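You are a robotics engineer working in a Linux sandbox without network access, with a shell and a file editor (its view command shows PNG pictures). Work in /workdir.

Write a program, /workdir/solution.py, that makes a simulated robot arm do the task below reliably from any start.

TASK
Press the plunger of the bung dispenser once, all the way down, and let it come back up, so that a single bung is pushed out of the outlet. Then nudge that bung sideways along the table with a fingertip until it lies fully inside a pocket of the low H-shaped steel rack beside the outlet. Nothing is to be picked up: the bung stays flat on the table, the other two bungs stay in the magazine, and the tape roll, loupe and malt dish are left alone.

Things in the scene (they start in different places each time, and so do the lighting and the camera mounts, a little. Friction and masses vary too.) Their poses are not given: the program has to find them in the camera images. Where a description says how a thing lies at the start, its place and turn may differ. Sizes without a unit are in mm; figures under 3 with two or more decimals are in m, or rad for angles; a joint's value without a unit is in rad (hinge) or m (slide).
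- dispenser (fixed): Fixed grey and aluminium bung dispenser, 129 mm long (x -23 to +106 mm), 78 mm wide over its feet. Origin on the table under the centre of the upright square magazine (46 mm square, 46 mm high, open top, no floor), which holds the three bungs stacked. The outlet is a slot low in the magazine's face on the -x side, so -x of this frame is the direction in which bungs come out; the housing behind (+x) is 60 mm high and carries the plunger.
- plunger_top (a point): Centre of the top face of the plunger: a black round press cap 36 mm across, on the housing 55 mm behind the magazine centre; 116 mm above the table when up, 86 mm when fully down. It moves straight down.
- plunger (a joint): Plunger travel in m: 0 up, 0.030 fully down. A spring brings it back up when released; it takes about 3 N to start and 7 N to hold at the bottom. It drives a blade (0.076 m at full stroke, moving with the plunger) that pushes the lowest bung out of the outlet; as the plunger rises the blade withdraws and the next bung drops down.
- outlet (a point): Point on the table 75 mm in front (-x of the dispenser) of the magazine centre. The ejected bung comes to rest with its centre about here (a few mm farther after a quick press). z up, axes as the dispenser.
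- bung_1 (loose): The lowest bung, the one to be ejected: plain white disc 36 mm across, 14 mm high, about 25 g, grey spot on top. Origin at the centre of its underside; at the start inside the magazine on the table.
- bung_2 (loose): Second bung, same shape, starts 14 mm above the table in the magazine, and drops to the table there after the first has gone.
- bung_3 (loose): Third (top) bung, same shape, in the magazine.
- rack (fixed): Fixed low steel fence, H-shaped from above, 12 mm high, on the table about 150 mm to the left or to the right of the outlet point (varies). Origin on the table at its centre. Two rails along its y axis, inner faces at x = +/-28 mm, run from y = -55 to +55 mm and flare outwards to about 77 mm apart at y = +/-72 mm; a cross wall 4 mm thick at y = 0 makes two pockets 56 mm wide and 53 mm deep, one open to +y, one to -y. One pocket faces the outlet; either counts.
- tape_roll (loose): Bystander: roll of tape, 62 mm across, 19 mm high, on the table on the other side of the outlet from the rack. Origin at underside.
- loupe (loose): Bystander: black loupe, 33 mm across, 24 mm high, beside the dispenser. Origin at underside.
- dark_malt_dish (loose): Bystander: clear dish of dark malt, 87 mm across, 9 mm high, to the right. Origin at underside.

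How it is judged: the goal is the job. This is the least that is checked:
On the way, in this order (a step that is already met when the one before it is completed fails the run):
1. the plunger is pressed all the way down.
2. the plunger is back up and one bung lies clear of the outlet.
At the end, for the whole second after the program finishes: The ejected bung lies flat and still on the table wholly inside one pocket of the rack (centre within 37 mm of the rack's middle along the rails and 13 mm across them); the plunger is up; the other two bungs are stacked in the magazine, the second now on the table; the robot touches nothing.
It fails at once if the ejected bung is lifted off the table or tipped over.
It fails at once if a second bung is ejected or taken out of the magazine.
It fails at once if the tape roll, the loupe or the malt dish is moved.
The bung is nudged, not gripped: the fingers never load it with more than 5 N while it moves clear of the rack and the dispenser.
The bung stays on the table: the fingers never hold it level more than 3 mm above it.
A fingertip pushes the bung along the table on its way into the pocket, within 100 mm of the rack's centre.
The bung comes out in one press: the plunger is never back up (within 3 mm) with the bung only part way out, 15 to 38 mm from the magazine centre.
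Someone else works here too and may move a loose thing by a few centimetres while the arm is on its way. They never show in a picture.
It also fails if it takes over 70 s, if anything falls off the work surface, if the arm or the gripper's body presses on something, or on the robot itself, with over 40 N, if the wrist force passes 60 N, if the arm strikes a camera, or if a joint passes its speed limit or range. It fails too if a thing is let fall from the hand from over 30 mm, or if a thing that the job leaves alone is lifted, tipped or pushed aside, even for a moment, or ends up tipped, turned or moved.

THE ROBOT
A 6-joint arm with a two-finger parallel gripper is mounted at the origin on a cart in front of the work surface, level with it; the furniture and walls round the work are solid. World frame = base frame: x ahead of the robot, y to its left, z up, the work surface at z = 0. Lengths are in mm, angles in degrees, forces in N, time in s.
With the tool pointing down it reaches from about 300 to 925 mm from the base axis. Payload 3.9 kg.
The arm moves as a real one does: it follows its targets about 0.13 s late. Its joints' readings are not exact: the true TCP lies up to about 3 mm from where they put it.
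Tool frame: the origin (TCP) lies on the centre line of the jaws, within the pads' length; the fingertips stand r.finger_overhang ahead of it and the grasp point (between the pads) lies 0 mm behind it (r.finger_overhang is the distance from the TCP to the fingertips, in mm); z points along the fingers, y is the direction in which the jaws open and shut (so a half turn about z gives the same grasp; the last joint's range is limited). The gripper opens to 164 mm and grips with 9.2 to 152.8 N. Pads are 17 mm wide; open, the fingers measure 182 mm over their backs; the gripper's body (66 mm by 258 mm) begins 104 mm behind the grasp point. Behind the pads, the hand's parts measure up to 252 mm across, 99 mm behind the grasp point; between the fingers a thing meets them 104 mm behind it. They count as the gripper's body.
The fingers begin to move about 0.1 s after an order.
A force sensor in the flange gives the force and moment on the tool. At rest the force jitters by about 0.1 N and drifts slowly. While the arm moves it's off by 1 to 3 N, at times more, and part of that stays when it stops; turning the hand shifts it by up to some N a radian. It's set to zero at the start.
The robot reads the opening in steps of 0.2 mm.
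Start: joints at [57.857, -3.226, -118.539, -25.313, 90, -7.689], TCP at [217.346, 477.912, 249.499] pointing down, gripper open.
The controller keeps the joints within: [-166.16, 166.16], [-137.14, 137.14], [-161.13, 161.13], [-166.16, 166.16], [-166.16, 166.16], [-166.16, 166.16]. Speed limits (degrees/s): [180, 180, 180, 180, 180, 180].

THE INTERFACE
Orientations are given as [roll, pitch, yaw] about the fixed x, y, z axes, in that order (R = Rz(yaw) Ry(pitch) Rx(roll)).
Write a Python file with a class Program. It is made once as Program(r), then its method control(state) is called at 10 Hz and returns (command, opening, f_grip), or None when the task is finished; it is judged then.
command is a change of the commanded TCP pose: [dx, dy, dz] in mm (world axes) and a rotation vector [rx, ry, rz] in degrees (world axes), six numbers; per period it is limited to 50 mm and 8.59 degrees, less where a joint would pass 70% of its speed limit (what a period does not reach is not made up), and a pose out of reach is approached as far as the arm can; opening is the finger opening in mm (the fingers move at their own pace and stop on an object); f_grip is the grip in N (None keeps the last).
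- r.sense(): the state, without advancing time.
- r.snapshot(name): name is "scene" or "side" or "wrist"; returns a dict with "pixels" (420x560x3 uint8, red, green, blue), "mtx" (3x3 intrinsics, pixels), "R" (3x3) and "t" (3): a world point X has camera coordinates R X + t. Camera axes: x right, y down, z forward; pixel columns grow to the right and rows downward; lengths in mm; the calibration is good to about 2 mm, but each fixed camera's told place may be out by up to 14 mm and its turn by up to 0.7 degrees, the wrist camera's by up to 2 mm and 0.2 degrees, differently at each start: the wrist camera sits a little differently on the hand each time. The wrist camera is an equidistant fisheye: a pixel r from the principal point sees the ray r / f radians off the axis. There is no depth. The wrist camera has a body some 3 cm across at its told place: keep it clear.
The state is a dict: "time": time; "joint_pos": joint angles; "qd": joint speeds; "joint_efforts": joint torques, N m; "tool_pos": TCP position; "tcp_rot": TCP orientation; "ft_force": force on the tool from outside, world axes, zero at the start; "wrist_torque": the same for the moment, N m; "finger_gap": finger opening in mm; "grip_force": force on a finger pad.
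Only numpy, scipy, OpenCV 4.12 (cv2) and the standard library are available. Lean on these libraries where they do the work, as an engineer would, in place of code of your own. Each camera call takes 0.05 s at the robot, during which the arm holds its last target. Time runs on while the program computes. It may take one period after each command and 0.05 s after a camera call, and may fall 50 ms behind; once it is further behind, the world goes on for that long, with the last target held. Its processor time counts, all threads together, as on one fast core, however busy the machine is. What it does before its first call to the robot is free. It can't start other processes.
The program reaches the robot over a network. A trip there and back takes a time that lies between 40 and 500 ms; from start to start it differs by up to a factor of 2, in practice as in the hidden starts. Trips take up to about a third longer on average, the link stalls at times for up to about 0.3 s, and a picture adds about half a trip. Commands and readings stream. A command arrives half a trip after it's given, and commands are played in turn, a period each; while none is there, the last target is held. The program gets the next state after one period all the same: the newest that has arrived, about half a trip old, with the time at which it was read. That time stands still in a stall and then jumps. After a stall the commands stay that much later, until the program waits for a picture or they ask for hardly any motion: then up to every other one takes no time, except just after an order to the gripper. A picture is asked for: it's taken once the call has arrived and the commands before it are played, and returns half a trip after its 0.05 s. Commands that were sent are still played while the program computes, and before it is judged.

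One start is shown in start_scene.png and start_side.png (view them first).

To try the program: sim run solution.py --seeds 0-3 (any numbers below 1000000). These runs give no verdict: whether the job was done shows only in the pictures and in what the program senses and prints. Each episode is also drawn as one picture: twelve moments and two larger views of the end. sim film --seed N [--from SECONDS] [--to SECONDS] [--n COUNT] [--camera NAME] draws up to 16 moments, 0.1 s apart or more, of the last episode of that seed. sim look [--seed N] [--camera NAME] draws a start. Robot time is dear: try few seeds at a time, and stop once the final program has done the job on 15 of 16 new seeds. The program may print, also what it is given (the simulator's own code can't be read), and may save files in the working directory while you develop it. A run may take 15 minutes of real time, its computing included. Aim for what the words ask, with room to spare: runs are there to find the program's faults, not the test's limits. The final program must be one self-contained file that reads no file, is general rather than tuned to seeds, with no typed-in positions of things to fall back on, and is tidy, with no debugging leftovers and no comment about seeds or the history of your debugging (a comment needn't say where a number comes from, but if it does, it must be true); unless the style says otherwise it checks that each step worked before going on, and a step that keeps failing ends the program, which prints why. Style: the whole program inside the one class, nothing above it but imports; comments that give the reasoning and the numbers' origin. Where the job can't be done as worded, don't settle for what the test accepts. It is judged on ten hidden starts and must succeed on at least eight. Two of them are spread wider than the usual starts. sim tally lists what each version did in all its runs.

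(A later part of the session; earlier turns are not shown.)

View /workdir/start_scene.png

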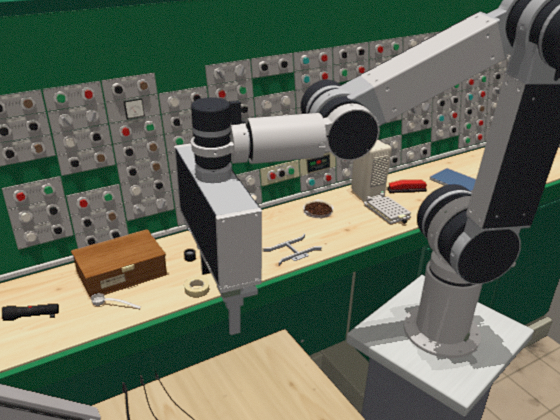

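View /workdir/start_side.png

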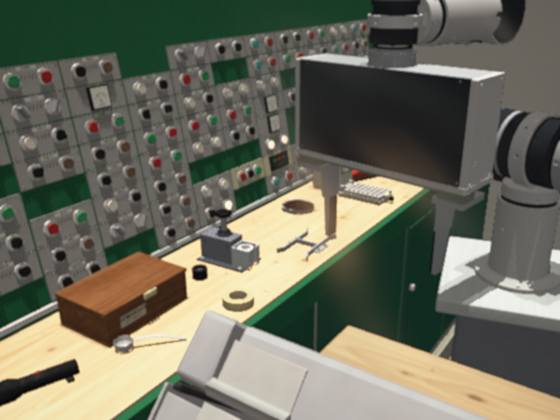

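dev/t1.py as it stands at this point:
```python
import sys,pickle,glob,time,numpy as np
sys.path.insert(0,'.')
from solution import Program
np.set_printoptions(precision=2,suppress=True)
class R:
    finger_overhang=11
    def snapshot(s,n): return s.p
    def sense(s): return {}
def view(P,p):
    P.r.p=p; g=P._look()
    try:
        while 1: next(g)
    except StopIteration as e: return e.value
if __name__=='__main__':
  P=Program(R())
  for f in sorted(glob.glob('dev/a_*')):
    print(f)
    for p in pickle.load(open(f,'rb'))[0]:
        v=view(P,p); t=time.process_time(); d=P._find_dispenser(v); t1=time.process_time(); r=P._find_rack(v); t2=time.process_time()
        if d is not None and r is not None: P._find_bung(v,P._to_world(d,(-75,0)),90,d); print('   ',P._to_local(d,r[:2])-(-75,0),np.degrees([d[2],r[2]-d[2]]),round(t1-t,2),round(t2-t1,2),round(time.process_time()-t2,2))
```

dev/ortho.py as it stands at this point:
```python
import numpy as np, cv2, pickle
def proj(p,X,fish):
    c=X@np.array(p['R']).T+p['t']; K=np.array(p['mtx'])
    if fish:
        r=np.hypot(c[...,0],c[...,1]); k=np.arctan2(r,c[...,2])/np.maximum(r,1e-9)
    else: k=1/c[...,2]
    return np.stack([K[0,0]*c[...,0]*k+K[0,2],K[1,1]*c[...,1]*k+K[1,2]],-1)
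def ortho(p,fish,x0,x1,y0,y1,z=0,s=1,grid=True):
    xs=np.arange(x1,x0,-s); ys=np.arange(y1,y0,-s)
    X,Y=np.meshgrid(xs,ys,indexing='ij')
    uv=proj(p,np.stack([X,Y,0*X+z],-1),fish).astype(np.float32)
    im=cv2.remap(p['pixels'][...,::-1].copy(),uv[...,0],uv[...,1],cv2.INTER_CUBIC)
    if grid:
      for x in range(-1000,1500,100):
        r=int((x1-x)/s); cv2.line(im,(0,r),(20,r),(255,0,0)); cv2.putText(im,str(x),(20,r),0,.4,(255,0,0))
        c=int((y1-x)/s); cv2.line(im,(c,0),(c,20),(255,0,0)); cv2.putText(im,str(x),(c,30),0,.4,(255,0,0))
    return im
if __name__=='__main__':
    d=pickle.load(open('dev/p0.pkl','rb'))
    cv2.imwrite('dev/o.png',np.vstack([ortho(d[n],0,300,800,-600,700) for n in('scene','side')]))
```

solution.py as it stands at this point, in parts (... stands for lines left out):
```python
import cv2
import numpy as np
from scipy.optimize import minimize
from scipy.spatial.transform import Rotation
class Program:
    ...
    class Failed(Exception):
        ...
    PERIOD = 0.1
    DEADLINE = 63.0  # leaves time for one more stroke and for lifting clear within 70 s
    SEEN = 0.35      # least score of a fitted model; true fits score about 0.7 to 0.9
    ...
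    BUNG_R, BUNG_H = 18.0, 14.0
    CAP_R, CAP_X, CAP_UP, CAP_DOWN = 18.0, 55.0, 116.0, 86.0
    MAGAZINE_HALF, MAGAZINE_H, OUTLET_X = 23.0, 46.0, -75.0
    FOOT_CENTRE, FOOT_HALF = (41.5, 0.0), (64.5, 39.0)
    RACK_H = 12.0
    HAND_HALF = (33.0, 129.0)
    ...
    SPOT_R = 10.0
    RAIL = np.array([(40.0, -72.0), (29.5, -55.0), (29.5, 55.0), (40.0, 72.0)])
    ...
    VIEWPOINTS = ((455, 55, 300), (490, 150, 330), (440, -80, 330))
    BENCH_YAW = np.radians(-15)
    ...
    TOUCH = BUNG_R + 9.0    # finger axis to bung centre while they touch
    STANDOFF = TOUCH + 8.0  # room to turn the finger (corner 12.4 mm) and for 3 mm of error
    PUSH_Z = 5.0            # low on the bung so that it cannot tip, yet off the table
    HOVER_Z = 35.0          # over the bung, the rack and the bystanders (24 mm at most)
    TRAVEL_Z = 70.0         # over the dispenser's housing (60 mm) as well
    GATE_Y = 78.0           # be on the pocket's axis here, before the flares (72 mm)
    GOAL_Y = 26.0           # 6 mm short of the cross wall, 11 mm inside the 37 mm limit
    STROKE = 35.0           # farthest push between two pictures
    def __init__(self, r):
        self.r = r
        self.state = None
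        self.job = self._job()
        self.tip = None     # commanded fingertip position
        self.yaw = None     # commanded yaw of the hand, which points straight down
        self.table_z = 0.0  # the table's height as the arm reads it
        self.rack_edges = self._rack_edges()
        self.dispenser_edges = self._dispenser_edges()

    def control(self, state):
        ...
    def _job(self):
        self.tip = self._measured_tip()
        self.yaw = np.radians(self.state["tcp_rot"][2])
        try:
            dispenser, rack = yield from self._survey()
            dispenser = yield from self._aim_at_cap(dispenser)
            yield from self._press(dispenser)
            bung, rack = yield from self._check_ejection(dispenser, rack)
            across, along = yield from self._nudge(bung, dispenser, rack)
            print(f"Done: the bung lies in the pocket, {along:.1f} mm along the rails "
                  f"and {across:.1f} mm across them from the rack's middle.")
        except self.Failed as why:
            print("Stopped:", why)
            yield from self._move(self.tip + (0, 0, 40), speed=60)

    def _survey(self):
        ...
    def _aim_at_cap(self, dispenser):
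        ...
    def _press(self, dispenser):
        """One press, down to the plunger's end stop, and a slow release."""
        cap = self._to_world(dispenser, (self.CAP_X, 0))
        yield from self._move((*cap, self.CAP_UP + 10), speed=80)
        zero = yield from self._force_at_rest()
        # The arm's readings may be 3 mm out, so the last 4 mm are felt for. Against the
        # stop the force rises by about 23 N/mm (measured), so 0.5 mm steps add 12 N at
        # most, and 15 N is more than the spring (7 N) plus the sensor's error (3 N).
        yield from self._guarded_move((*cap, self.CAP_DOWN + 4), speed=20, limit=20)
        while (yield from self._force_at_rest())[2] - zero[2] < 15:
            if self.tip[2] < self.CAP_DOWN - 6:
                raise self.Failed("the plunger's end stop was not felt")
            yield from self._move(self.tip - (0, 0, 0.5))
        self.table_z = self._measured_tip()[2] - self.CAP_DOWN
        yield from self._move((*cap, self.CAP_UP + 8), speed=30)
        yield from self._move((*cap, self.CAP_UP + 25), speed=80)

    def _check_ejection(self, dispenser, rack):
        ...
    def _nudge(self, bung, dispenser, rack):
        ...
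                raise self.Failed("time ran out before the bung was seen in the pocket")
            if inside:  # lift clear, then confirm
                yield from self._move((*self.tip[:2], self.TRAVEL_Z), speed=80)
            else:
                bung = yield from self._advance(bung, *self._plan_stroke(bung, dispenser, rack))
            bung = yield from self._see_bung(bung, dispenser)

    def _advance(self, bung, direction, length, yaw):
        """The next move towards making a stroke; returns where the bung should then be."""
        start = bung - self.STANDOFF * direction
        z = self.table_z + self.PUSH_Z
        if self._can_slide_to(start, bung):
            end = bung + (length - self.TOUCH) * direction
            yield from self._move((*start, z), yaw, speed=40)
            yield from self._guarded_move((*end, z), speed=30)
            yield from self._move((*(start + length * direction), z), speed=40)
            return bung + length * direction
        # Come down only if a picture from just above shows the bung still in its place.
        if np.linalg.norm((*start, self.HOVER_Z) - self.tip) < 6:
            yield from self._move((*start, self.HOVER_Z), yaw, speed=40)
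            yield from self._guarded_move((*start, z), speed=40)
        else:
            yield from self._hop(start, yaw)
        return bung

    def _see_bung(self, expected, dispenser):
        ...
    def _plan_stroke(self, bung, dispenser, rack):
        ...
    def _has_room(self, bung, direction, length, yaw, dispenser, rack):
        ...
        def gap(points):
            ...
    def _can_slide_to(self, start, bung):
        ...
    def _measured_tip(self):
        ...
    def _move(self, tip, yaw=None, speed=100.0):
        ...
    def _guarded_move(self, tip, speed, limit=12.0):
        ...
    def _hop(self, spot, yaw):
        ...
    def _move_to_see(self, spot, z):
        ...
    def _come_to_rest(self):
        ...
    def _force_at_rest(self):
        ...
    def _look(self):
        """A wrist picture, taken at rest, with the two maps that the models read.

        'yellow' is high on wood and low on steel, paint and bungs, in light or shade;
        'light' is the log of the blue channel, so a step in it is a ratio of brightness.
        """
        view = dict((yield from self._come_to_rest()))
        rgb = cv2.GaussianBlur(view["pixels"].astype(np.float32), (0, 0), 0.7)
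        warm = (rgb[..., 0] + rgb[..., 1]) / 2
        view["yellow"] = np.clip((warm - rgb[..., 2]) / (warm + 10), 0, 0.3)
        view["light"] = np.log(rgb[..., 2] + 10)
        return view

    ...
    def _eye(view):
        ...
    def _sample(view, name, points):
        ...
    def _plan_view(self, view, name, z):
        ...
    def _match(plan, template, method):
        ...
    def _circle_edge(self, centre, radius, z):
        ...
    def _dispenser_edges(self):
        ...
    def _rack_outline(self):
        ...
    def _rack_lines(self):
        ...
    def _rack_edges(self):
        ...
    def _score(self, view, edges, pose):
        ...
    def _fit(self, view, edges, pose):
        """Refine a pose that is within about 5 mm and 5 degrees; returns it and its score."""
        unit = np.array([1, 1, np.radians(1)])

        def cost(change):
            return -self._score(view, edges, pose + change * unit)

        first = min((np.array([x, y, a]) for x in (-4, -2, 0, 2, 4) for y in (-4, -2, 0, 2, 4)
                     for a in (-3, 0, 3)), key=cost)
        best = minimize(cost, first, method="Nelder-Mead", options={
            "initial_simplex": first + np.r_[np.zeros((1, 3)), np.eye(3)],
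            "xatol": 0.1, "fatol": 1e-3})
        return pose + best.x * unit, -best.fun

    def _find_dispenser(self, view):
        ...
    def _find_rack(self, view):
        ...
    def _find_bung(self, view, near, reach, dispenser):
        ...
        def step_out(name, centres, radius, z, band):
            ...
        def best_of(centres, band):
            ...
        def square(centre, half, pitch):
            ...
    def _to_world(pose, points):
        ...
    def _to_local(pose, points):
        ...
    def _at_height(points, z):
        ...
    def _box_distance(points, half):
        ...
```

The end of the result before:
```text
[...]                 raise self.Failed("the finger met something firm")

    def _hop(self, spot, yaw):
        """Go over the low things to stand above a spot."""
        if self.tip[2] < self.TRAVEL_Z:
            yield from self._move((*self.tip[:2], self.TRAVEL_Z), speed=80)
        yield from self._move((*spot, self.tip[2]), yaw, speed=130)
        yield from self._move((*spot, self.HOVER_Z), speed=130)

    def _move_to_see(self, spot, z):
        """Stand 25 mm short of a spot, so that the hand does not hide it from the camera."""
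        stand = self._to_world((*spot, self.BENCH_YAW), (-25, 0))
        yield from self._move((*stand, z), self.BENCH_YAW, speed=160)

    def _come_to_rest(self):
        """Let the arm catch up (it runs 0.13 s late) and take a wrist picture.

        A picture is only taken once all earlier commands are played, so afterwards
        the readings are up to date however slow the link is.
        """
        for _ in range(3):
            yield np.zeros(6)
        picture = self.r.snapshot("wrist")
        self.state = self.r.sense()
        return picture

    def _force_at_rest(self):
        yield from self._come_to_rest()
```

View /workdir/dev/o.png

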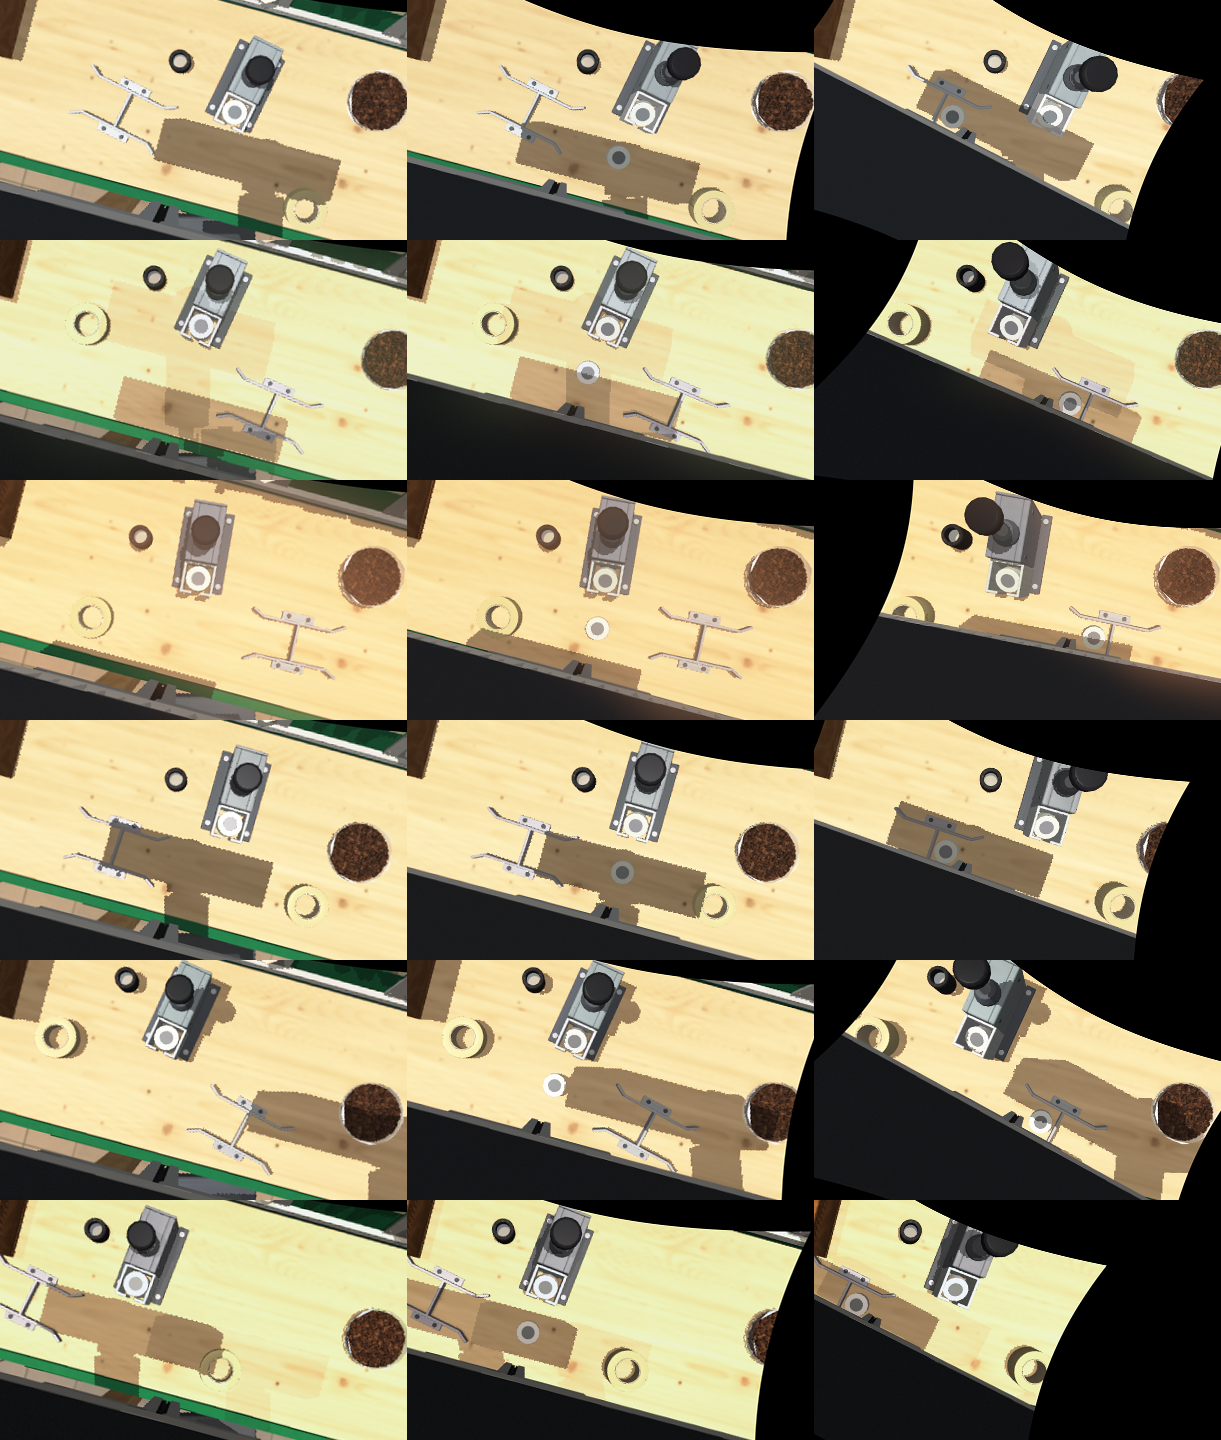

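```bash
cd /workdir; python3 - <<'E'
import sys,pickle,glob,numpy as np,cv2,itertools
sys.path.insert(0,'.');sys.path.insert(0,'dev')
from t1 import *
P=Program(R())
for f in sorted(glob.glob('dev/r_*')):
    pics,log=pickle.load(open(f,'rb')); d=P._find_dispenser(view(P,pics[0])); vs=[view(P,p) for p in pics[2:]]
    b=max((np.mean([P._score(v,[("light",.3,P._circle_edge((x,y),10,z))],d) for v in vs]),x,y,z) for x in range(-4,5) for y in range(-4,5) for z in range(14,48,2))
    print(np.round(b,2))
E
sed -i '/^from scipy.spatial.transform import Rotation$/d' solution.py; grep -c Rotation solution.py; sim run solution.py --seeds 116
```

```text
[ 0.85 -3.   -1.   36.  ]
[ 0.92 -2.   -1.   36.  ]
[ 0.83 -3.   -1.   36.  ]
[ 0.81 -3.   -1.   36.  ]
[ 0.87 -4.   -1.   36.  ]
[ 0.9 -4.  -2.  34. ]
0
seed 116: ran (30.95 s, 0.21 s of it while the program computed)
  peaks (forces smoothed over 0.04 s; joint_speed as a share of its limit): {'wrist_N': 28.22, 'joint_speed': 0.26}
  printed:
    Done: the bung lies in the pocket, 25.5 mm along the rails and 0.3 mm across them from the rack's middle.
seed 116 drawn, picture: /workdir/pics/film_30_116.png
1 run
```

```bash
cd /workdir; cat > dev/t4.py <<'E'
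import sys,pickle,glob,numpy as np,cv2,itertools
sys.path.insert(0,'.');sys.path.insert(0,'dev')
from t1 import *
from ortho import ortho
from scipy.optimize import minimize
P=Program(R());rows=[]
def tri(vs,d,mk,z0):
    f=lambda q:-np.mean([P._score(v,mk(q),d) for v in vs])
    g=min(([x,y,z,0] for x in range(-4,5,2) for y in range(-4,5,2) for z in range(z0-12,z0+13,3)),key=f)
    r=minimize(f,g,method='Nelder-Mead',options={'initial_simplex':np.array(g)+np.r_[np.zeros((1,4)),np.eye(4)]}); return np.r_[r.x,-r.fun].round(1)
spot=lambda q:[("light",1.,P._circle_edge(q[:2],10+q[3],q[2]))]
def rim(q):
    e=P.dispenser_edges[2][2].copy(); e[...,:2]=e[...,:2]*(1+q[3]/23)+q[:2]; e[...,2]=q[2]; return [("light",1.,e)]
for f in sorted(glob.glob('dev/r_*')):
    pics,log=pickle.load(open(f,'rb')); vs=[view(P,p) for p in pics]; d=P._find_dispenser(vs[0])
    print('before',tri(vs[:2],d,spot,42),'after',tri(vs[2:],d,spot,30),'rim',tri(vs[2:],d,rim,46))
    rows.append(np.hstack([ortho(pics[i],1,d[0]-40,d[0]+40,d[1]-40,d[1]+40,z=46,s=.3,grid=False)[:260,:260] for i in(1,2,4,6,-2,-1)]))
cv2.imwrite('dev/o.png',np.vstack(rows))
E
python3 dev/t4.py; sim film --seed 116 --from 6 --to 14 --n 16 --camera side
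```

View /workdir/dev/o.png

```text
before [ 0.4 -0.7 42.4 -0.3  0.4] after [-2.8 -1.2 36.5 -0.4  0.4] rim [ 0.4 -1.3 47.8 -0.5  0.5]
before [ 0.6 -0.2 42.6 -0.1  0.4] after [-2.4 -0.8 34.8 -0.4  0.5] rim [ 0.5 -0.7 46.1 -0.4  0.5]
before [ 0.5 -0.3 42.8 -0.2  0.3] after [-2.5 -1.5 36.9 -0.4  0.4] rim [ 0.3 -1.5 47.9 -0.5  0.4]
before [ 0.4  0.1 43.4 -0.1  0.2] after [-2.7 -1.  36.8 -0.4  0.3] rim [ 0.2 -1.  48.  -0.3  0.5]
before [ 0.1 -0.6 45.7 -0.4  0.3] after [-3.6 -0.9 36.5 -0.4  0.4] rim [-0.8 -0.7 48.3 -0.3  0.5]
before [ 0.3 -0.6 46.1 -0.4  0.4] after [-3.9 -1.5 36.1 -0.5  0.5] rim [-0.9 -1.4 47.  -0.3  0.6]
picture: /workdir/pics/part_0_116.png
```

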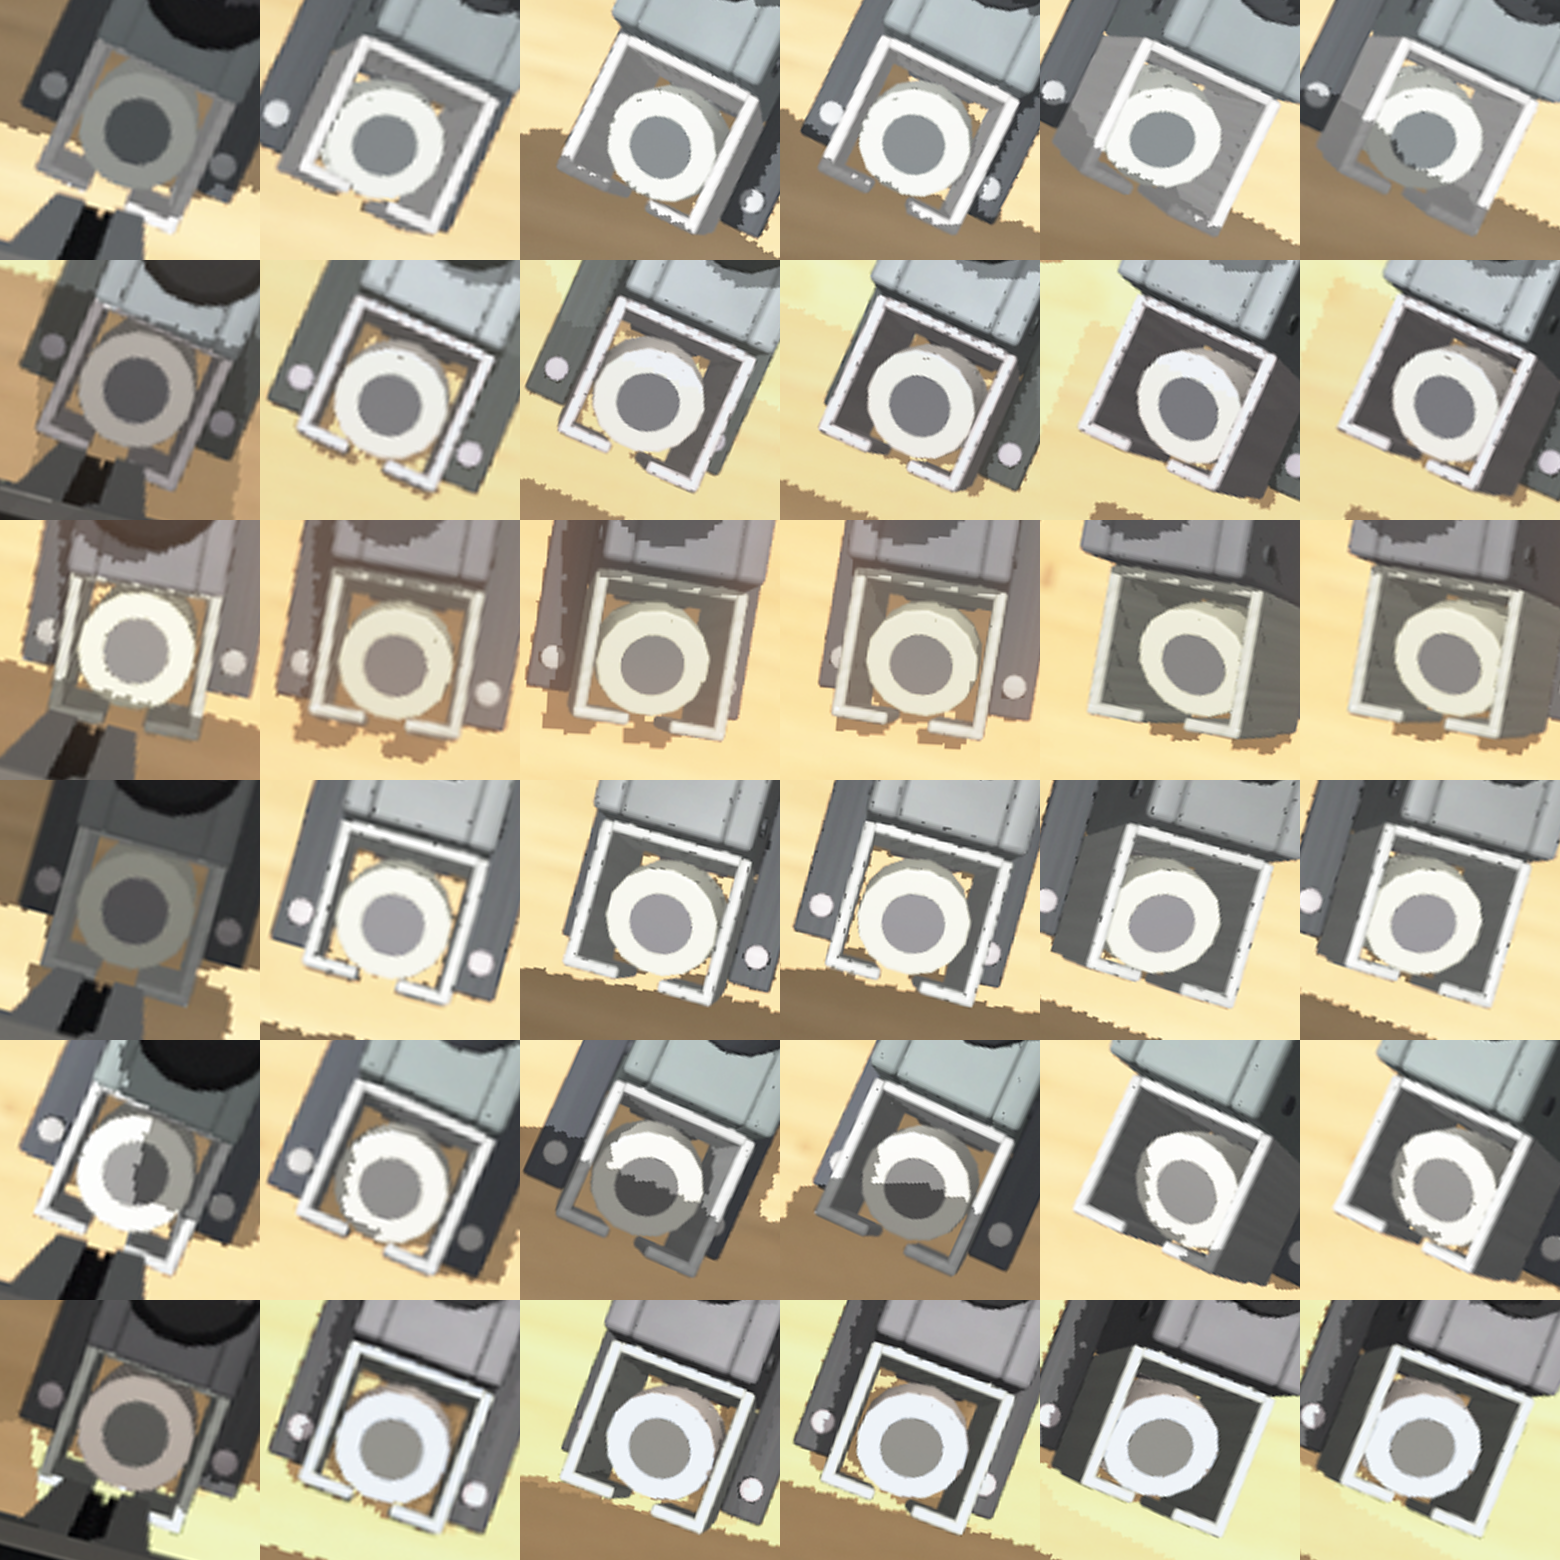

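```bash
cd /workdir; cat > dev/t5.py <<'E'
import sys,pickle,glob,numpy as np,cv2,itertools
sys.path.insert(0,'.');sys.path.insert(0,'dev')
from t1 import *
from scipy.optimize import minimize
from scipy.spatial.transform import Rotation as Ro
P=Program(R())
def disc(q,r):
    e=P._circle_edge((0,0),r,0); return [("light",1.,e@Ro.from_euler('xy',q[3:5]*3,degrees=True).as_matrix().T+q[:3])]
def tri(vs,d,r,x0,z0):
    f=lambda q:-np.mean([P._score(v,disc(np.array(q,float),r),d) for v in vs])
    g=min(([x0+x,y,z,0,0] for x in range(-4,5,2) for y in range(-4,5,2) for z in range(z0-12,z0+13,3)),key=f)
    r=minimize(f,g,method='Nelder-Mead',options={'initial_simplex':np.array(g)+np.r_[np.zeros((1,5)),np.eye(5)*2]}); return np.r_[r.x*[1,1,1,3,3],-r.fun].round(1)
for f in (sys.argv[1:] or sorted(glob.glob('dev/r_*'))):
    pics,log=pickle.load(open(f,'rb')); vs=[view(P,p) for p in pics]; d=P._find_dispenser(vs[0])
    print('spot',tri(vs[2:],d,9.7,0,30),'cap',tri([vs[2],vs[-1],vs[-2]],d,18,55,116))
E
python3 dev/t5.py; python3 -c "
import cv2;print(cv2.imread('pics/part_0_116.png').shape)"
```

View /workdir/pics/part_0_116.png

```text
spot [ -2.9  -1.2  36.4  -0.1 -16.9   0.4] cap [ 54.9  -0.9 114.6  -8.4  -2.8   0.7]
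spot [ -2.6  -0.8  34.9   1.6 -16.6   0.5] cap [ 55.8  -0.6 111.7  13.2  -7.8   0.7]
spot [ -2.6  -1.5  36.9   2.3 -16.3   0.4] cap [ 55.9  -0.6 113.5   9.9  -9.6   0.7]
spot [ -2.8  -0.9  37.   -1.5 -15.6   0.3] cap [ 55.1  -1.3 114.8  -7.3 -14.2   0.5]
spot [ -3.8  -1.   36.8   2.5 -17.6   0.4] cap [ 54.8  -0.  113.7  10.2  -9.5   0.7]
spot [ -4.   -1.5  36.1  -0.7 -18.1   0.5] cap [ 53.7   0.5 114.2 -14.6 -19.1   0.4]
(900, 1200, 3)
```

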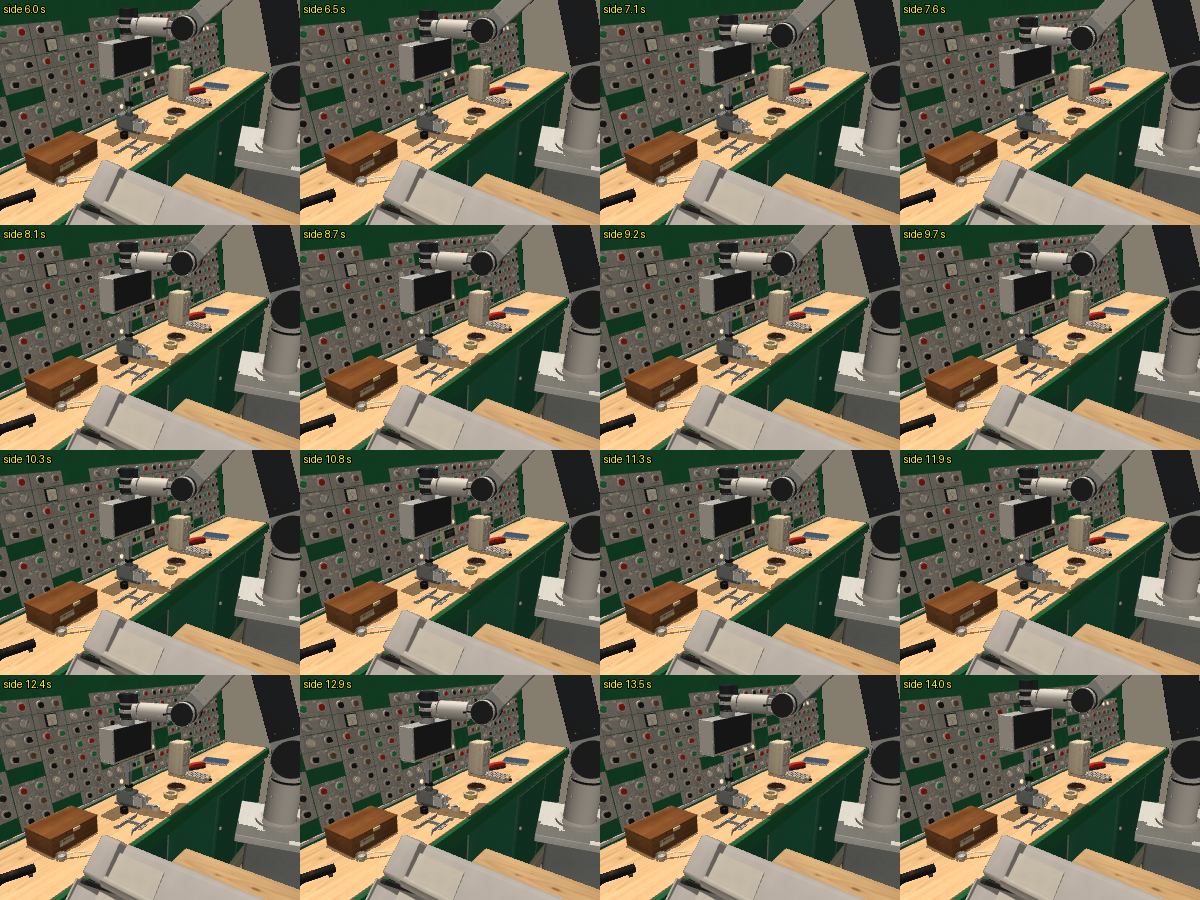

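```bash
cd /workdir; mkdir -p dev/old; mv dev/r_* dev/old/
cat > dev/exp.py <<'E'

class Program(Program):
    def _job(s):
        s.tip = s._measured_tip(); s.yaw = np.radians(s.state["tcp_rot"][2])
        d, rack = yield from s._survey()
        d = yield from s._aim_at_cap(d)
        cap = s._to_world(d, (s.CAP_X, 0))
        yield from s._move((*cap, s.CAP_UP + 10), speed=80)
        zero = yield from Base._force_at_rest(s)
        yield from s._guarded_move((*cap, s.CAP_DOWN + 2), speed=20, limit=20)
        while (yield from s._force_at_rest())[2] - zero[2] < 15:
            yield from s._move(s.tip - (0, 0, 0.5))
        yield from s.release(cap)
        for y in (0, -110, 110):
            yield from s._move((*s._to_world(d, (-70, y)), 140), speed=200)
            yield from s._look()
    def release(s, cap):
        RELEASE
E
mk(){ cat solution.py dev/wrap.py > dev/$1.py; sed "s/RELEASE/$2/" dev/exp.py >> dev/$1.py; }
mk eA 'yield from s._move(s.tip+(0,0,49),speed=500); yield from s._move(s.tip+(0,0,15),speed=500); yield from s._come_to_rest()'
sim run dev/eA.py --seeds 0-1 | grep -v drawn; python3 dev/t5.py
```

```text
seed 0: ran (15.0 s, 0.17 s of it while the program computed)
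  peaks (forces smoothed over 0.04 s; joint_speed as a share of its limit): {'wrist_N': 18.68, 'joint_speed': 0.32}
  printed:
    /workdir/dev/r_1799222455691187386.pkl
seed 1: ran (15.21 s, 0.17 s of it while the program computed)
  peaks (forces smoothed over 0.04 s; joint_speed as a share of its limit): {'wrist_N': 17.99, 'joint_speed': 0.31}
  printed:
    /workdir/dev/r_1799222455685093541.pkl
2 run
spot [-1.3 -0.6 30.7  1.4 -0.7  0.3] cap [ 55.4  -0.4 114.1   2.2  -7.5   0.6]
spot [ 0.7 -0.9 30.6  3.3  0.8  0.4] cap [ 55.6  -1.1 114.    0.5  -9.7   0.7]
```

```bash
cd /workdir; python3 - <<'E'
s=open('solution.py').read()
s=s.replace("and a slow release.","and a quick release.")
s=s.replace('''        yield from self._move((*cap, self.CAP_UP + 8), speed=30)
        yield from self._move((*cap, self.CAP_UP + 25), speed=80)
''','''        # A blade that withdraws slowly leaves the next bung leaning on its tip, while one
        # that snaps back lets it drop flat. So clear the whole stroke in a single command.
        yield from self._move(self.tip + (0, 0, 48), speed=500)
        yield from self._move(self.tip + (0, 0, 20), speed=500)
''')
s=s.replace('''            across, along = yield from self._nudge(bung, dispenser, rack)
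''','''            front_view = self.view
            across, along = yield from self._nudge(bung, dispenser, rack)
            self._check_stack((front_view, self.view), dispenser)
''')
s=s.replace('''    def _advance(self''','''    def _check_stack(self, views, dispenser):
        """Triangulate the top bung's spot: two bungs lying flat are 28 mm high."""
        def score(spot):
            edge = self._circle_edge(spot[:2], self.SPOT_R, self.table_z + spot[2])
            return sum(self._score(view, [("light", 0.5, edge)], dispenser) for view in views)

        height = max(product(range(-5, 5), range(-3, 4), range(12, 45)), key=score)[2]
        # A stack that leans on the blade measures about 6 mm higher.
        if abs(height - 2 * self.BUNG_H) > 3.5:
            raise self.Failed(f"the bung is in the pocket, but the stack in the magazine "
                              f"is {height} mm high: it is not two bungs lying flat")
        return height

    def _advance(self''')
s=s.replace("            self._check_stack((front","            height = self._check_stack((front")
s=s.replace('''across them from the rack's middle.")''','''across them from the rack's middle; "
                  f"the stack left in the magazine is {height} mm high.")''')
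s=s.replace("import cv2\n","from itertools import product\n\nimport cv2\n",1)
s=s.replace("        self.table_z = 0.0 ","        self.view = None    # the latest wrist picture\n        self.table_z = 0.0 ")
s=s.replace('''        view["light"] = np.log(rgb[..., 2] + 10)
''','''        view["light"] = np.log(rgb[..., 2] + 10)
        self.view = view
''')
open('solution.py','w').write(s)
E
cat > dev/t6.py <<'E'
import sys,pickle,glob,numpy as np,time
sys.path.insert(0,'.');sys.path.insert(0,'dev')
from t1 import *
P=Program(R());P.table_z=1.8
for f in sorted(glob.glob('dev/old/r_*'))+sorted(glob.glob('dev/r_*')):
    pics,log=pickle.load(open(f,'rb')); d=P._find_dispenser(view(P,pics[0])); t=time.process_time()
    try: print(f,P._check_stack([view(P,pics[2]),view(P,pics[-1])],d),time.process_time()-t)
    except P.Failed as e: print(f,e)
E
python3 dev/t6.py
```

```text
dev/old/r_1799221776381459236.pkl the bung is in the pocket, but the stack in the magazine is 34 mm high: it is not two bungs lying flat
dev/old/r_1799221920095421488.pkl 31 0.22582826700000003
dev/old/r_1799221920097145059.pkl the bung is in the pocket, but the stack in the magazine is 32 mm high: it is not two bungs lying flat
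dev/old/r_1799221920098184350.pkl the bung is in the pocket, but the stack in the magazine is 37 mm high: it is not two bungs lying flat
dev/old/r_1799221920098404370.pkl the bung is in the pocket, but the stack in the magazine is 35 mm high: it is not two bungs lying flat
dev/old/r_1799221956736806686.pkl the bung is in the pocket, but the stack in the magazine is 35 mm high: it is not two bungs lying flat
dev/r_1799222455685093541.pkl 27 0.22499017599999993
dev/r_1799222455691187386.pkl 28 0.22263870500000005
```

```bash
cd /workdir; python3 - <<'E'
s=open('solution.py').read()
s=s.replace("        self.view = None    # the latest wrist picture\n","        self.views = []     # wrist pictures taken since the stack of bungs last moved\n")
s=s.replace("        self.view = view\n","        self.views.append(view)\n")
s=s.replace("            front_view = self.view\n","")
s=s.replace("self._check_stack((front_view, self.view), dispenser)","self._check_stack(dispenser)")
s=s.replace("            yield from self._press(dispenser)\n","            yield from self._press(dispenser)\n            self.views.clear()\n")
a=s.index('    def _check_stack'); b=s.index('        # A stack that leans')
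s=s[:a]+'''    def _check_stack(self, dispenser):
        """Triangulate the top bung's spot from the pictures taken while nudging."""
        def cost(spot):
            edge = [("light", 1.0, self._circle_edge(spot[:2], self.SPOT_R, spot[2]))]
            return -sum(self._score(view, edge, dispenser) for view in self.views[-10:])

        first = min(product(range(-4, 5, 2), (-2, 0, 2), range(14, 47, 4)), key=cost)
        height = self._descend(cost, first).x[2] - self.table_z
'''+s[b:]
s=s.replace("{height} mm","{height:.1f} mm")
s=s.replace('''        best = minimize(cost, first, method="Nelder-Mead", options={
            "initial_simplex": first + np.r_[np.zeros((1, 3)), np.eye(3)],
            "xatol": 0.1, "fatol": 1e-3})
        return pose + best.x * unit, -best.fun
''','''        best = self._descend(cost, first)
        return pose + best.x * unit, -best.fun

    @staticmethod
    def _descend(cost, first):
        """Local minimum over three variables, with first steps of one unit in each."""
        return minimize(cost, first, method="Nelder-Mead", options={
            "initial_simplex": first + np.r_[np.zeros((1, 3)), np.eye(3)],
            "xatol": 0.1, "fatol": 1e-3})
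''')
open('solution.py','w').write(s)
E
sed -i 's/try: print(f,P._check_stack(.*,d),time/P.views=[]; [view(P,p) for p in pics[2:]]\n    try: print(f,P._check_stack(d),time/' dev/t6.py; python3 dev/t6.py; awk 'length>100' solution.py
```

```text
dev/old/r_1799221776381459236.pkl the bung is in the pocket, but the stack in the magazine is 33.7 mm high: it is not two bungs lying flat
dev/old/r_1799221920095421488.pkl the bung is in the pocket, but the stack in the magazine is 32.5 mm high: it is not two bungs lying flat
dev/old/r_1799221920097145059.pkl the bung is in the pocket, but the stack in the magazine is 35.1 mm high: it is not two bungs lying flat
dev/old/r_1799221920098184350.pkl the bung is in the pocket, but the stack in the magazine is 34.1 mm high: it is not two bungs lying flat
dev/old/r_1799221920098404370.pkl the bung is in the pocket, but the stack in the magazine is 34.1 mm high: it is not two bungs lying flat
dev/old/r_1799221956736806686.pkl the bung is in the pocket, but the stack in the magazine is 33.2 mm high: it is not two bungs lying flat
dev/r_1799222455685093541.pkl 28.59976146517204 0.0299130110000001
dev/r_1799222455691187386.pkl 28.99037202742473 0.028180941000000015
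```

```bash
cd /workdir; sim run solution.py --seeds 200-207 | grep -v -e drawn -e printed:
```

```text
seed 200: ran (28.91 s, 0.28 s of it while the program computed)
  peaks (forces smoothed over 0.04 s; joint_speed as a share of its limit): {'wrist_N': 17.47, 'joint_speed': 0.3}
    Done: the bung lies in the pocket, 25.5 mm along the rails and -0.6 mm across them from the rack's middle; the stack left in the magazine is 28.0 mm high.
seed 201: ran (28.72 s, 0.27 s of it while the program computed)
  peaks (forces smoothed over 0.04 s; joint_speed as a share of its limit): {'wrist_N': 17.91, 'joint_speed': 0.31}
    Done: the bung lies in the pocket, 26.0 mm along the rails and -0.0 mm across them from the rack's middle; the stack left in the magazine is 27.5 mm high.
seed 202: ran (29.39 s, 0.26 s of it while the program computed)
  peaks (forces smoothed over 0.04 s; joint_speed as a share of its limit): {'wrist_N': 18.3, 'joint_speed': 0.29}
    Done: the bung lies in the pocket, 26.9 mm along the rails and 1.1 mm across them from the rack's middle; the stack left in the magazine is 27.2 mm high.
seed 203: ran (27.72 s, 0.3 s of it while the program computed)
  peaks (forces smoothed over 0.04 s; joint_speed as a share of its limit): {'wrist_N': 17.81, 'joint_speed': 0.32}
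    Done: the bung lies in the pocket, 26.4 mm along the rails and -0.1 mm across them from the rack's middle; the stack left in the magazine is 27.0 mm high.
seed 204: ran (27.24 s, 0.23 s of it while the program computed)
  peaks (forces smoothed over 0.04 s; joint_speed as a share of its limit): {'wrist_N': 17.53, 'joint_speed': 0.3}
    Done: the bung lies in the pocket, 25.6 mm along the rails and 0.6 mm across them from the rack's middle; the stack left in the magazine is 27.4 mm high.
seed 205: ran (29.43 s, 0.23 s of it while the program computed)
  peaks (forces smoothed over 0.04 s; joint_speed as a share of its limit): {'wrist_N': 28.75, 'joint_speed': 0.32}
    Done: the bung lies in the pocket, 25.1 mm along the rails and -0.7 mm across them from the rack's middle; the stack left in the magazine is 29.4 mm high.
seed 206: ran (29.1 s, 0.23 s of it while the program computed)
  peaks (forces smoothed over 0.04 s; joint_speed as a share of its limit): {'wrist_N': 17.47, 'joint_speed': 0.33}
    Done: the bung lies in the pocket, 25.8 mm along the rails and -0.4 mm across them from the rack's middle; the stack left in the magazine is 27.3 mm high.
seed 207: ran (29.09 s, 0.25 s of it while the program computed)
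  peaks (forces smoothed over 0.04 s; joint_speed as a share of its limit): {'wrist_N': 18.01, 'joint_speed': 0.3}
    Done: the bung lies in the pocket, 25.1 mm along the rails and -0.0 mm across them from the rack's middle; the stack left in the magazine is 28.3 mm high.
8 run
```

```bash
cd /workdir; sim run solution.py --seeds 208-215 | grep -v -e drawn -e printed:; sim tally | tail -1
python3 - <<'E'
import cv2,glob,numpy as np
t=[]
for s in range(200,216):
    im=cv2.imread(sorted(glob.glob(f'pics/film_*_{s}.png'))[-1])
    a=im[675:935,60:540].copy(); cv2.putText(a,str(s),(5,25),0,.8,(0,0,255),2); t.append(a)
cv2.imwrite('dev/m0.png',np.vstack([np.hstack(t[i:i+4]) for i in range(0,16,4)]))
E
```

View /workdir/dev/m0.png

```text
seed 208: ran (29.48 s, 0.32 s of it while the program computed)
  peaks (forces smoothed over 0.04 s; joint_speed as a share of its limit): {'wrist_N': 17.98, 'joint_speed': 0.3}
    Done: the bung lies in the pocket, 27.0 mm along the rails and -0.1 mm across them from the rack's middle; the stack left in the magazine is 29.8 mm high.
seed 209: ran (29.46 s, 0.32 s of it while the program computed)
  peaks (forces smoothed over 0.04 s; joint_speed as a share of its limit): {'wrist_N': 17.78, 'joint_speed': 0.3}
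    Done: the bung lies in the pocket, 26.7 mm along the rails and 0.5 mm across them from the rack's middle; the stack left in the magazine is 29.8 mm high.
seed 210: ran (29.59 s, 0.27 s of it while the program computed)
  peaks (forces smoothed over 0.04 s; joint_speed as a share of its limit): {'wrist_N': 27.99, 'joint_speed': 0.31}
    Done: the bung lies in the pocket, 25.4 mm along the rails and 0.9 mm across them from the rack's middle; the stack left in the magazine is 29.8 mm high.
seed 211: ran (29.56 s, 0.25 s of it while the program computed)
  peaks (forces smoothed over 0.04 s; joint_speed as a share of its limit): {'wrist_N': 19.14, 'joint_speed': 0.3}
    Done: the bung lies in the pocket, 25.6 mm along the rails and -0.3 mm across them from the rack's middle; the stack left in the magazine is 28.7 mm high.
seed 212: ran (29.23 s, 0.23 s of it while the program computed)
  peaks (forces smoothed over 0.04 s; joint_speed as a share of its limit): {'wrist_N': 18.1, 'joint_speed': 0.32}
    Done: the bung lies in the pocket, 25.4 mm along the rails and 0.4 mm across them from the rack's middle; the stack left in the magazine is 29.5 mm high.
seed 213: ran (28.4 s, 0.23 s of it while the program computed)
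  peaks (forces smoothed over 0.04 s; joint_speed as a share of its limit): {'wrist_N': 18.07, 'joint_speed': 0.3}
    Done: the bung lies in the pocket, 26.4 mm along the rails and 0.2 mm across them from the rack's middle; the stack left in the magazine is 29.2 mm high.
seed 214: ran (29.18 s, 0.27 s of it while the program computed)
  peaks (forces smoothed over 0.04 s; joint_speed as a share of its limit): {'wrist_N': 19.17, 'joint_speed': 0.28}
    Done: the bung lies in the pocket, 25.5 mm along the rails and 0.8 mm across them from the rack's middle; the stack left in the magazine is 28.2 mm high.
seed 215: ran (29.06 s, 0.25 s of it while the program computed)
  peaks (forces smoothed over 0.04 s; joint_speed as a share of its limit): {'wrist_N': 18.41, 'joint_speed': 0.3}
    Done: the bung lies in the pocket, 26.5 mm along the rails and 0.9 mm across them from the rack's middle; the stack left in the magazine is 27.6 mm high.
8 run
version 8, solution.py as it stands: 16 runs, on seeds 200-215; peak wrist force 29 N, highest fall 7 mm, largest shift of a thing to be left alone 0 mm
```

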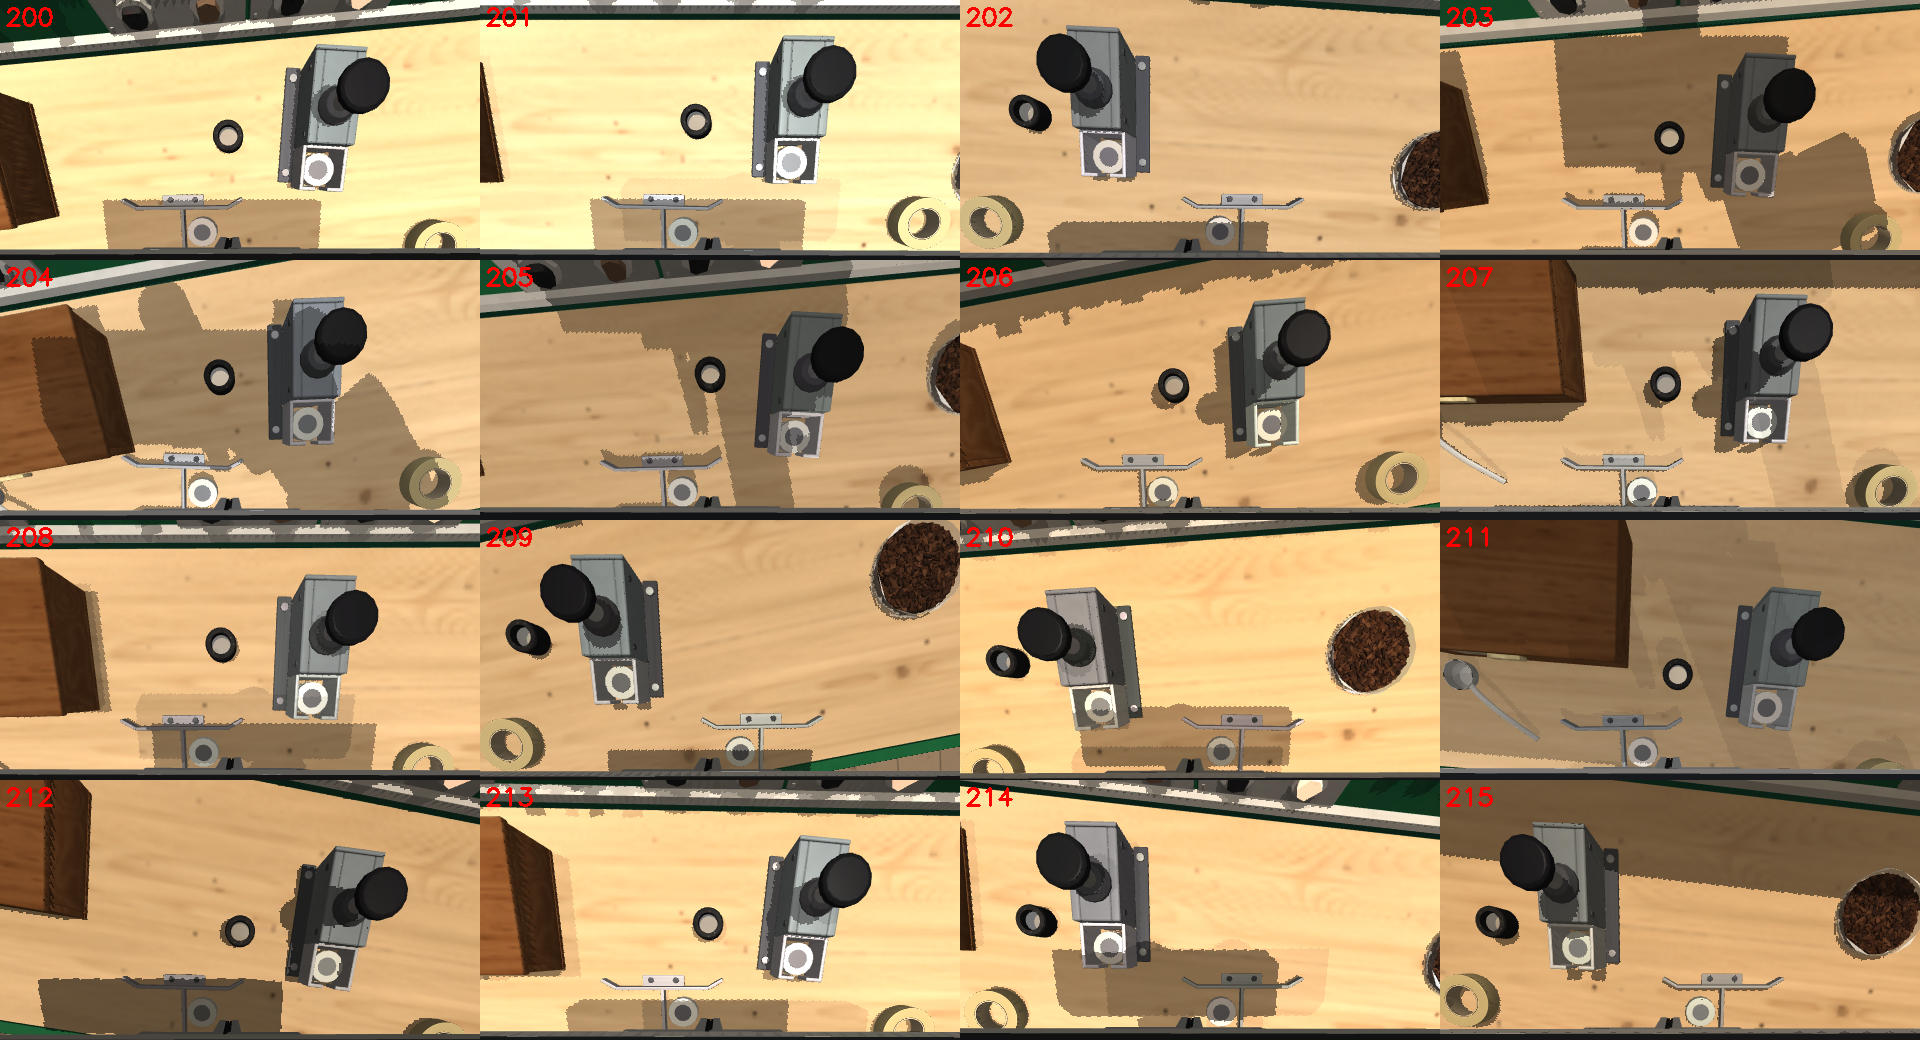

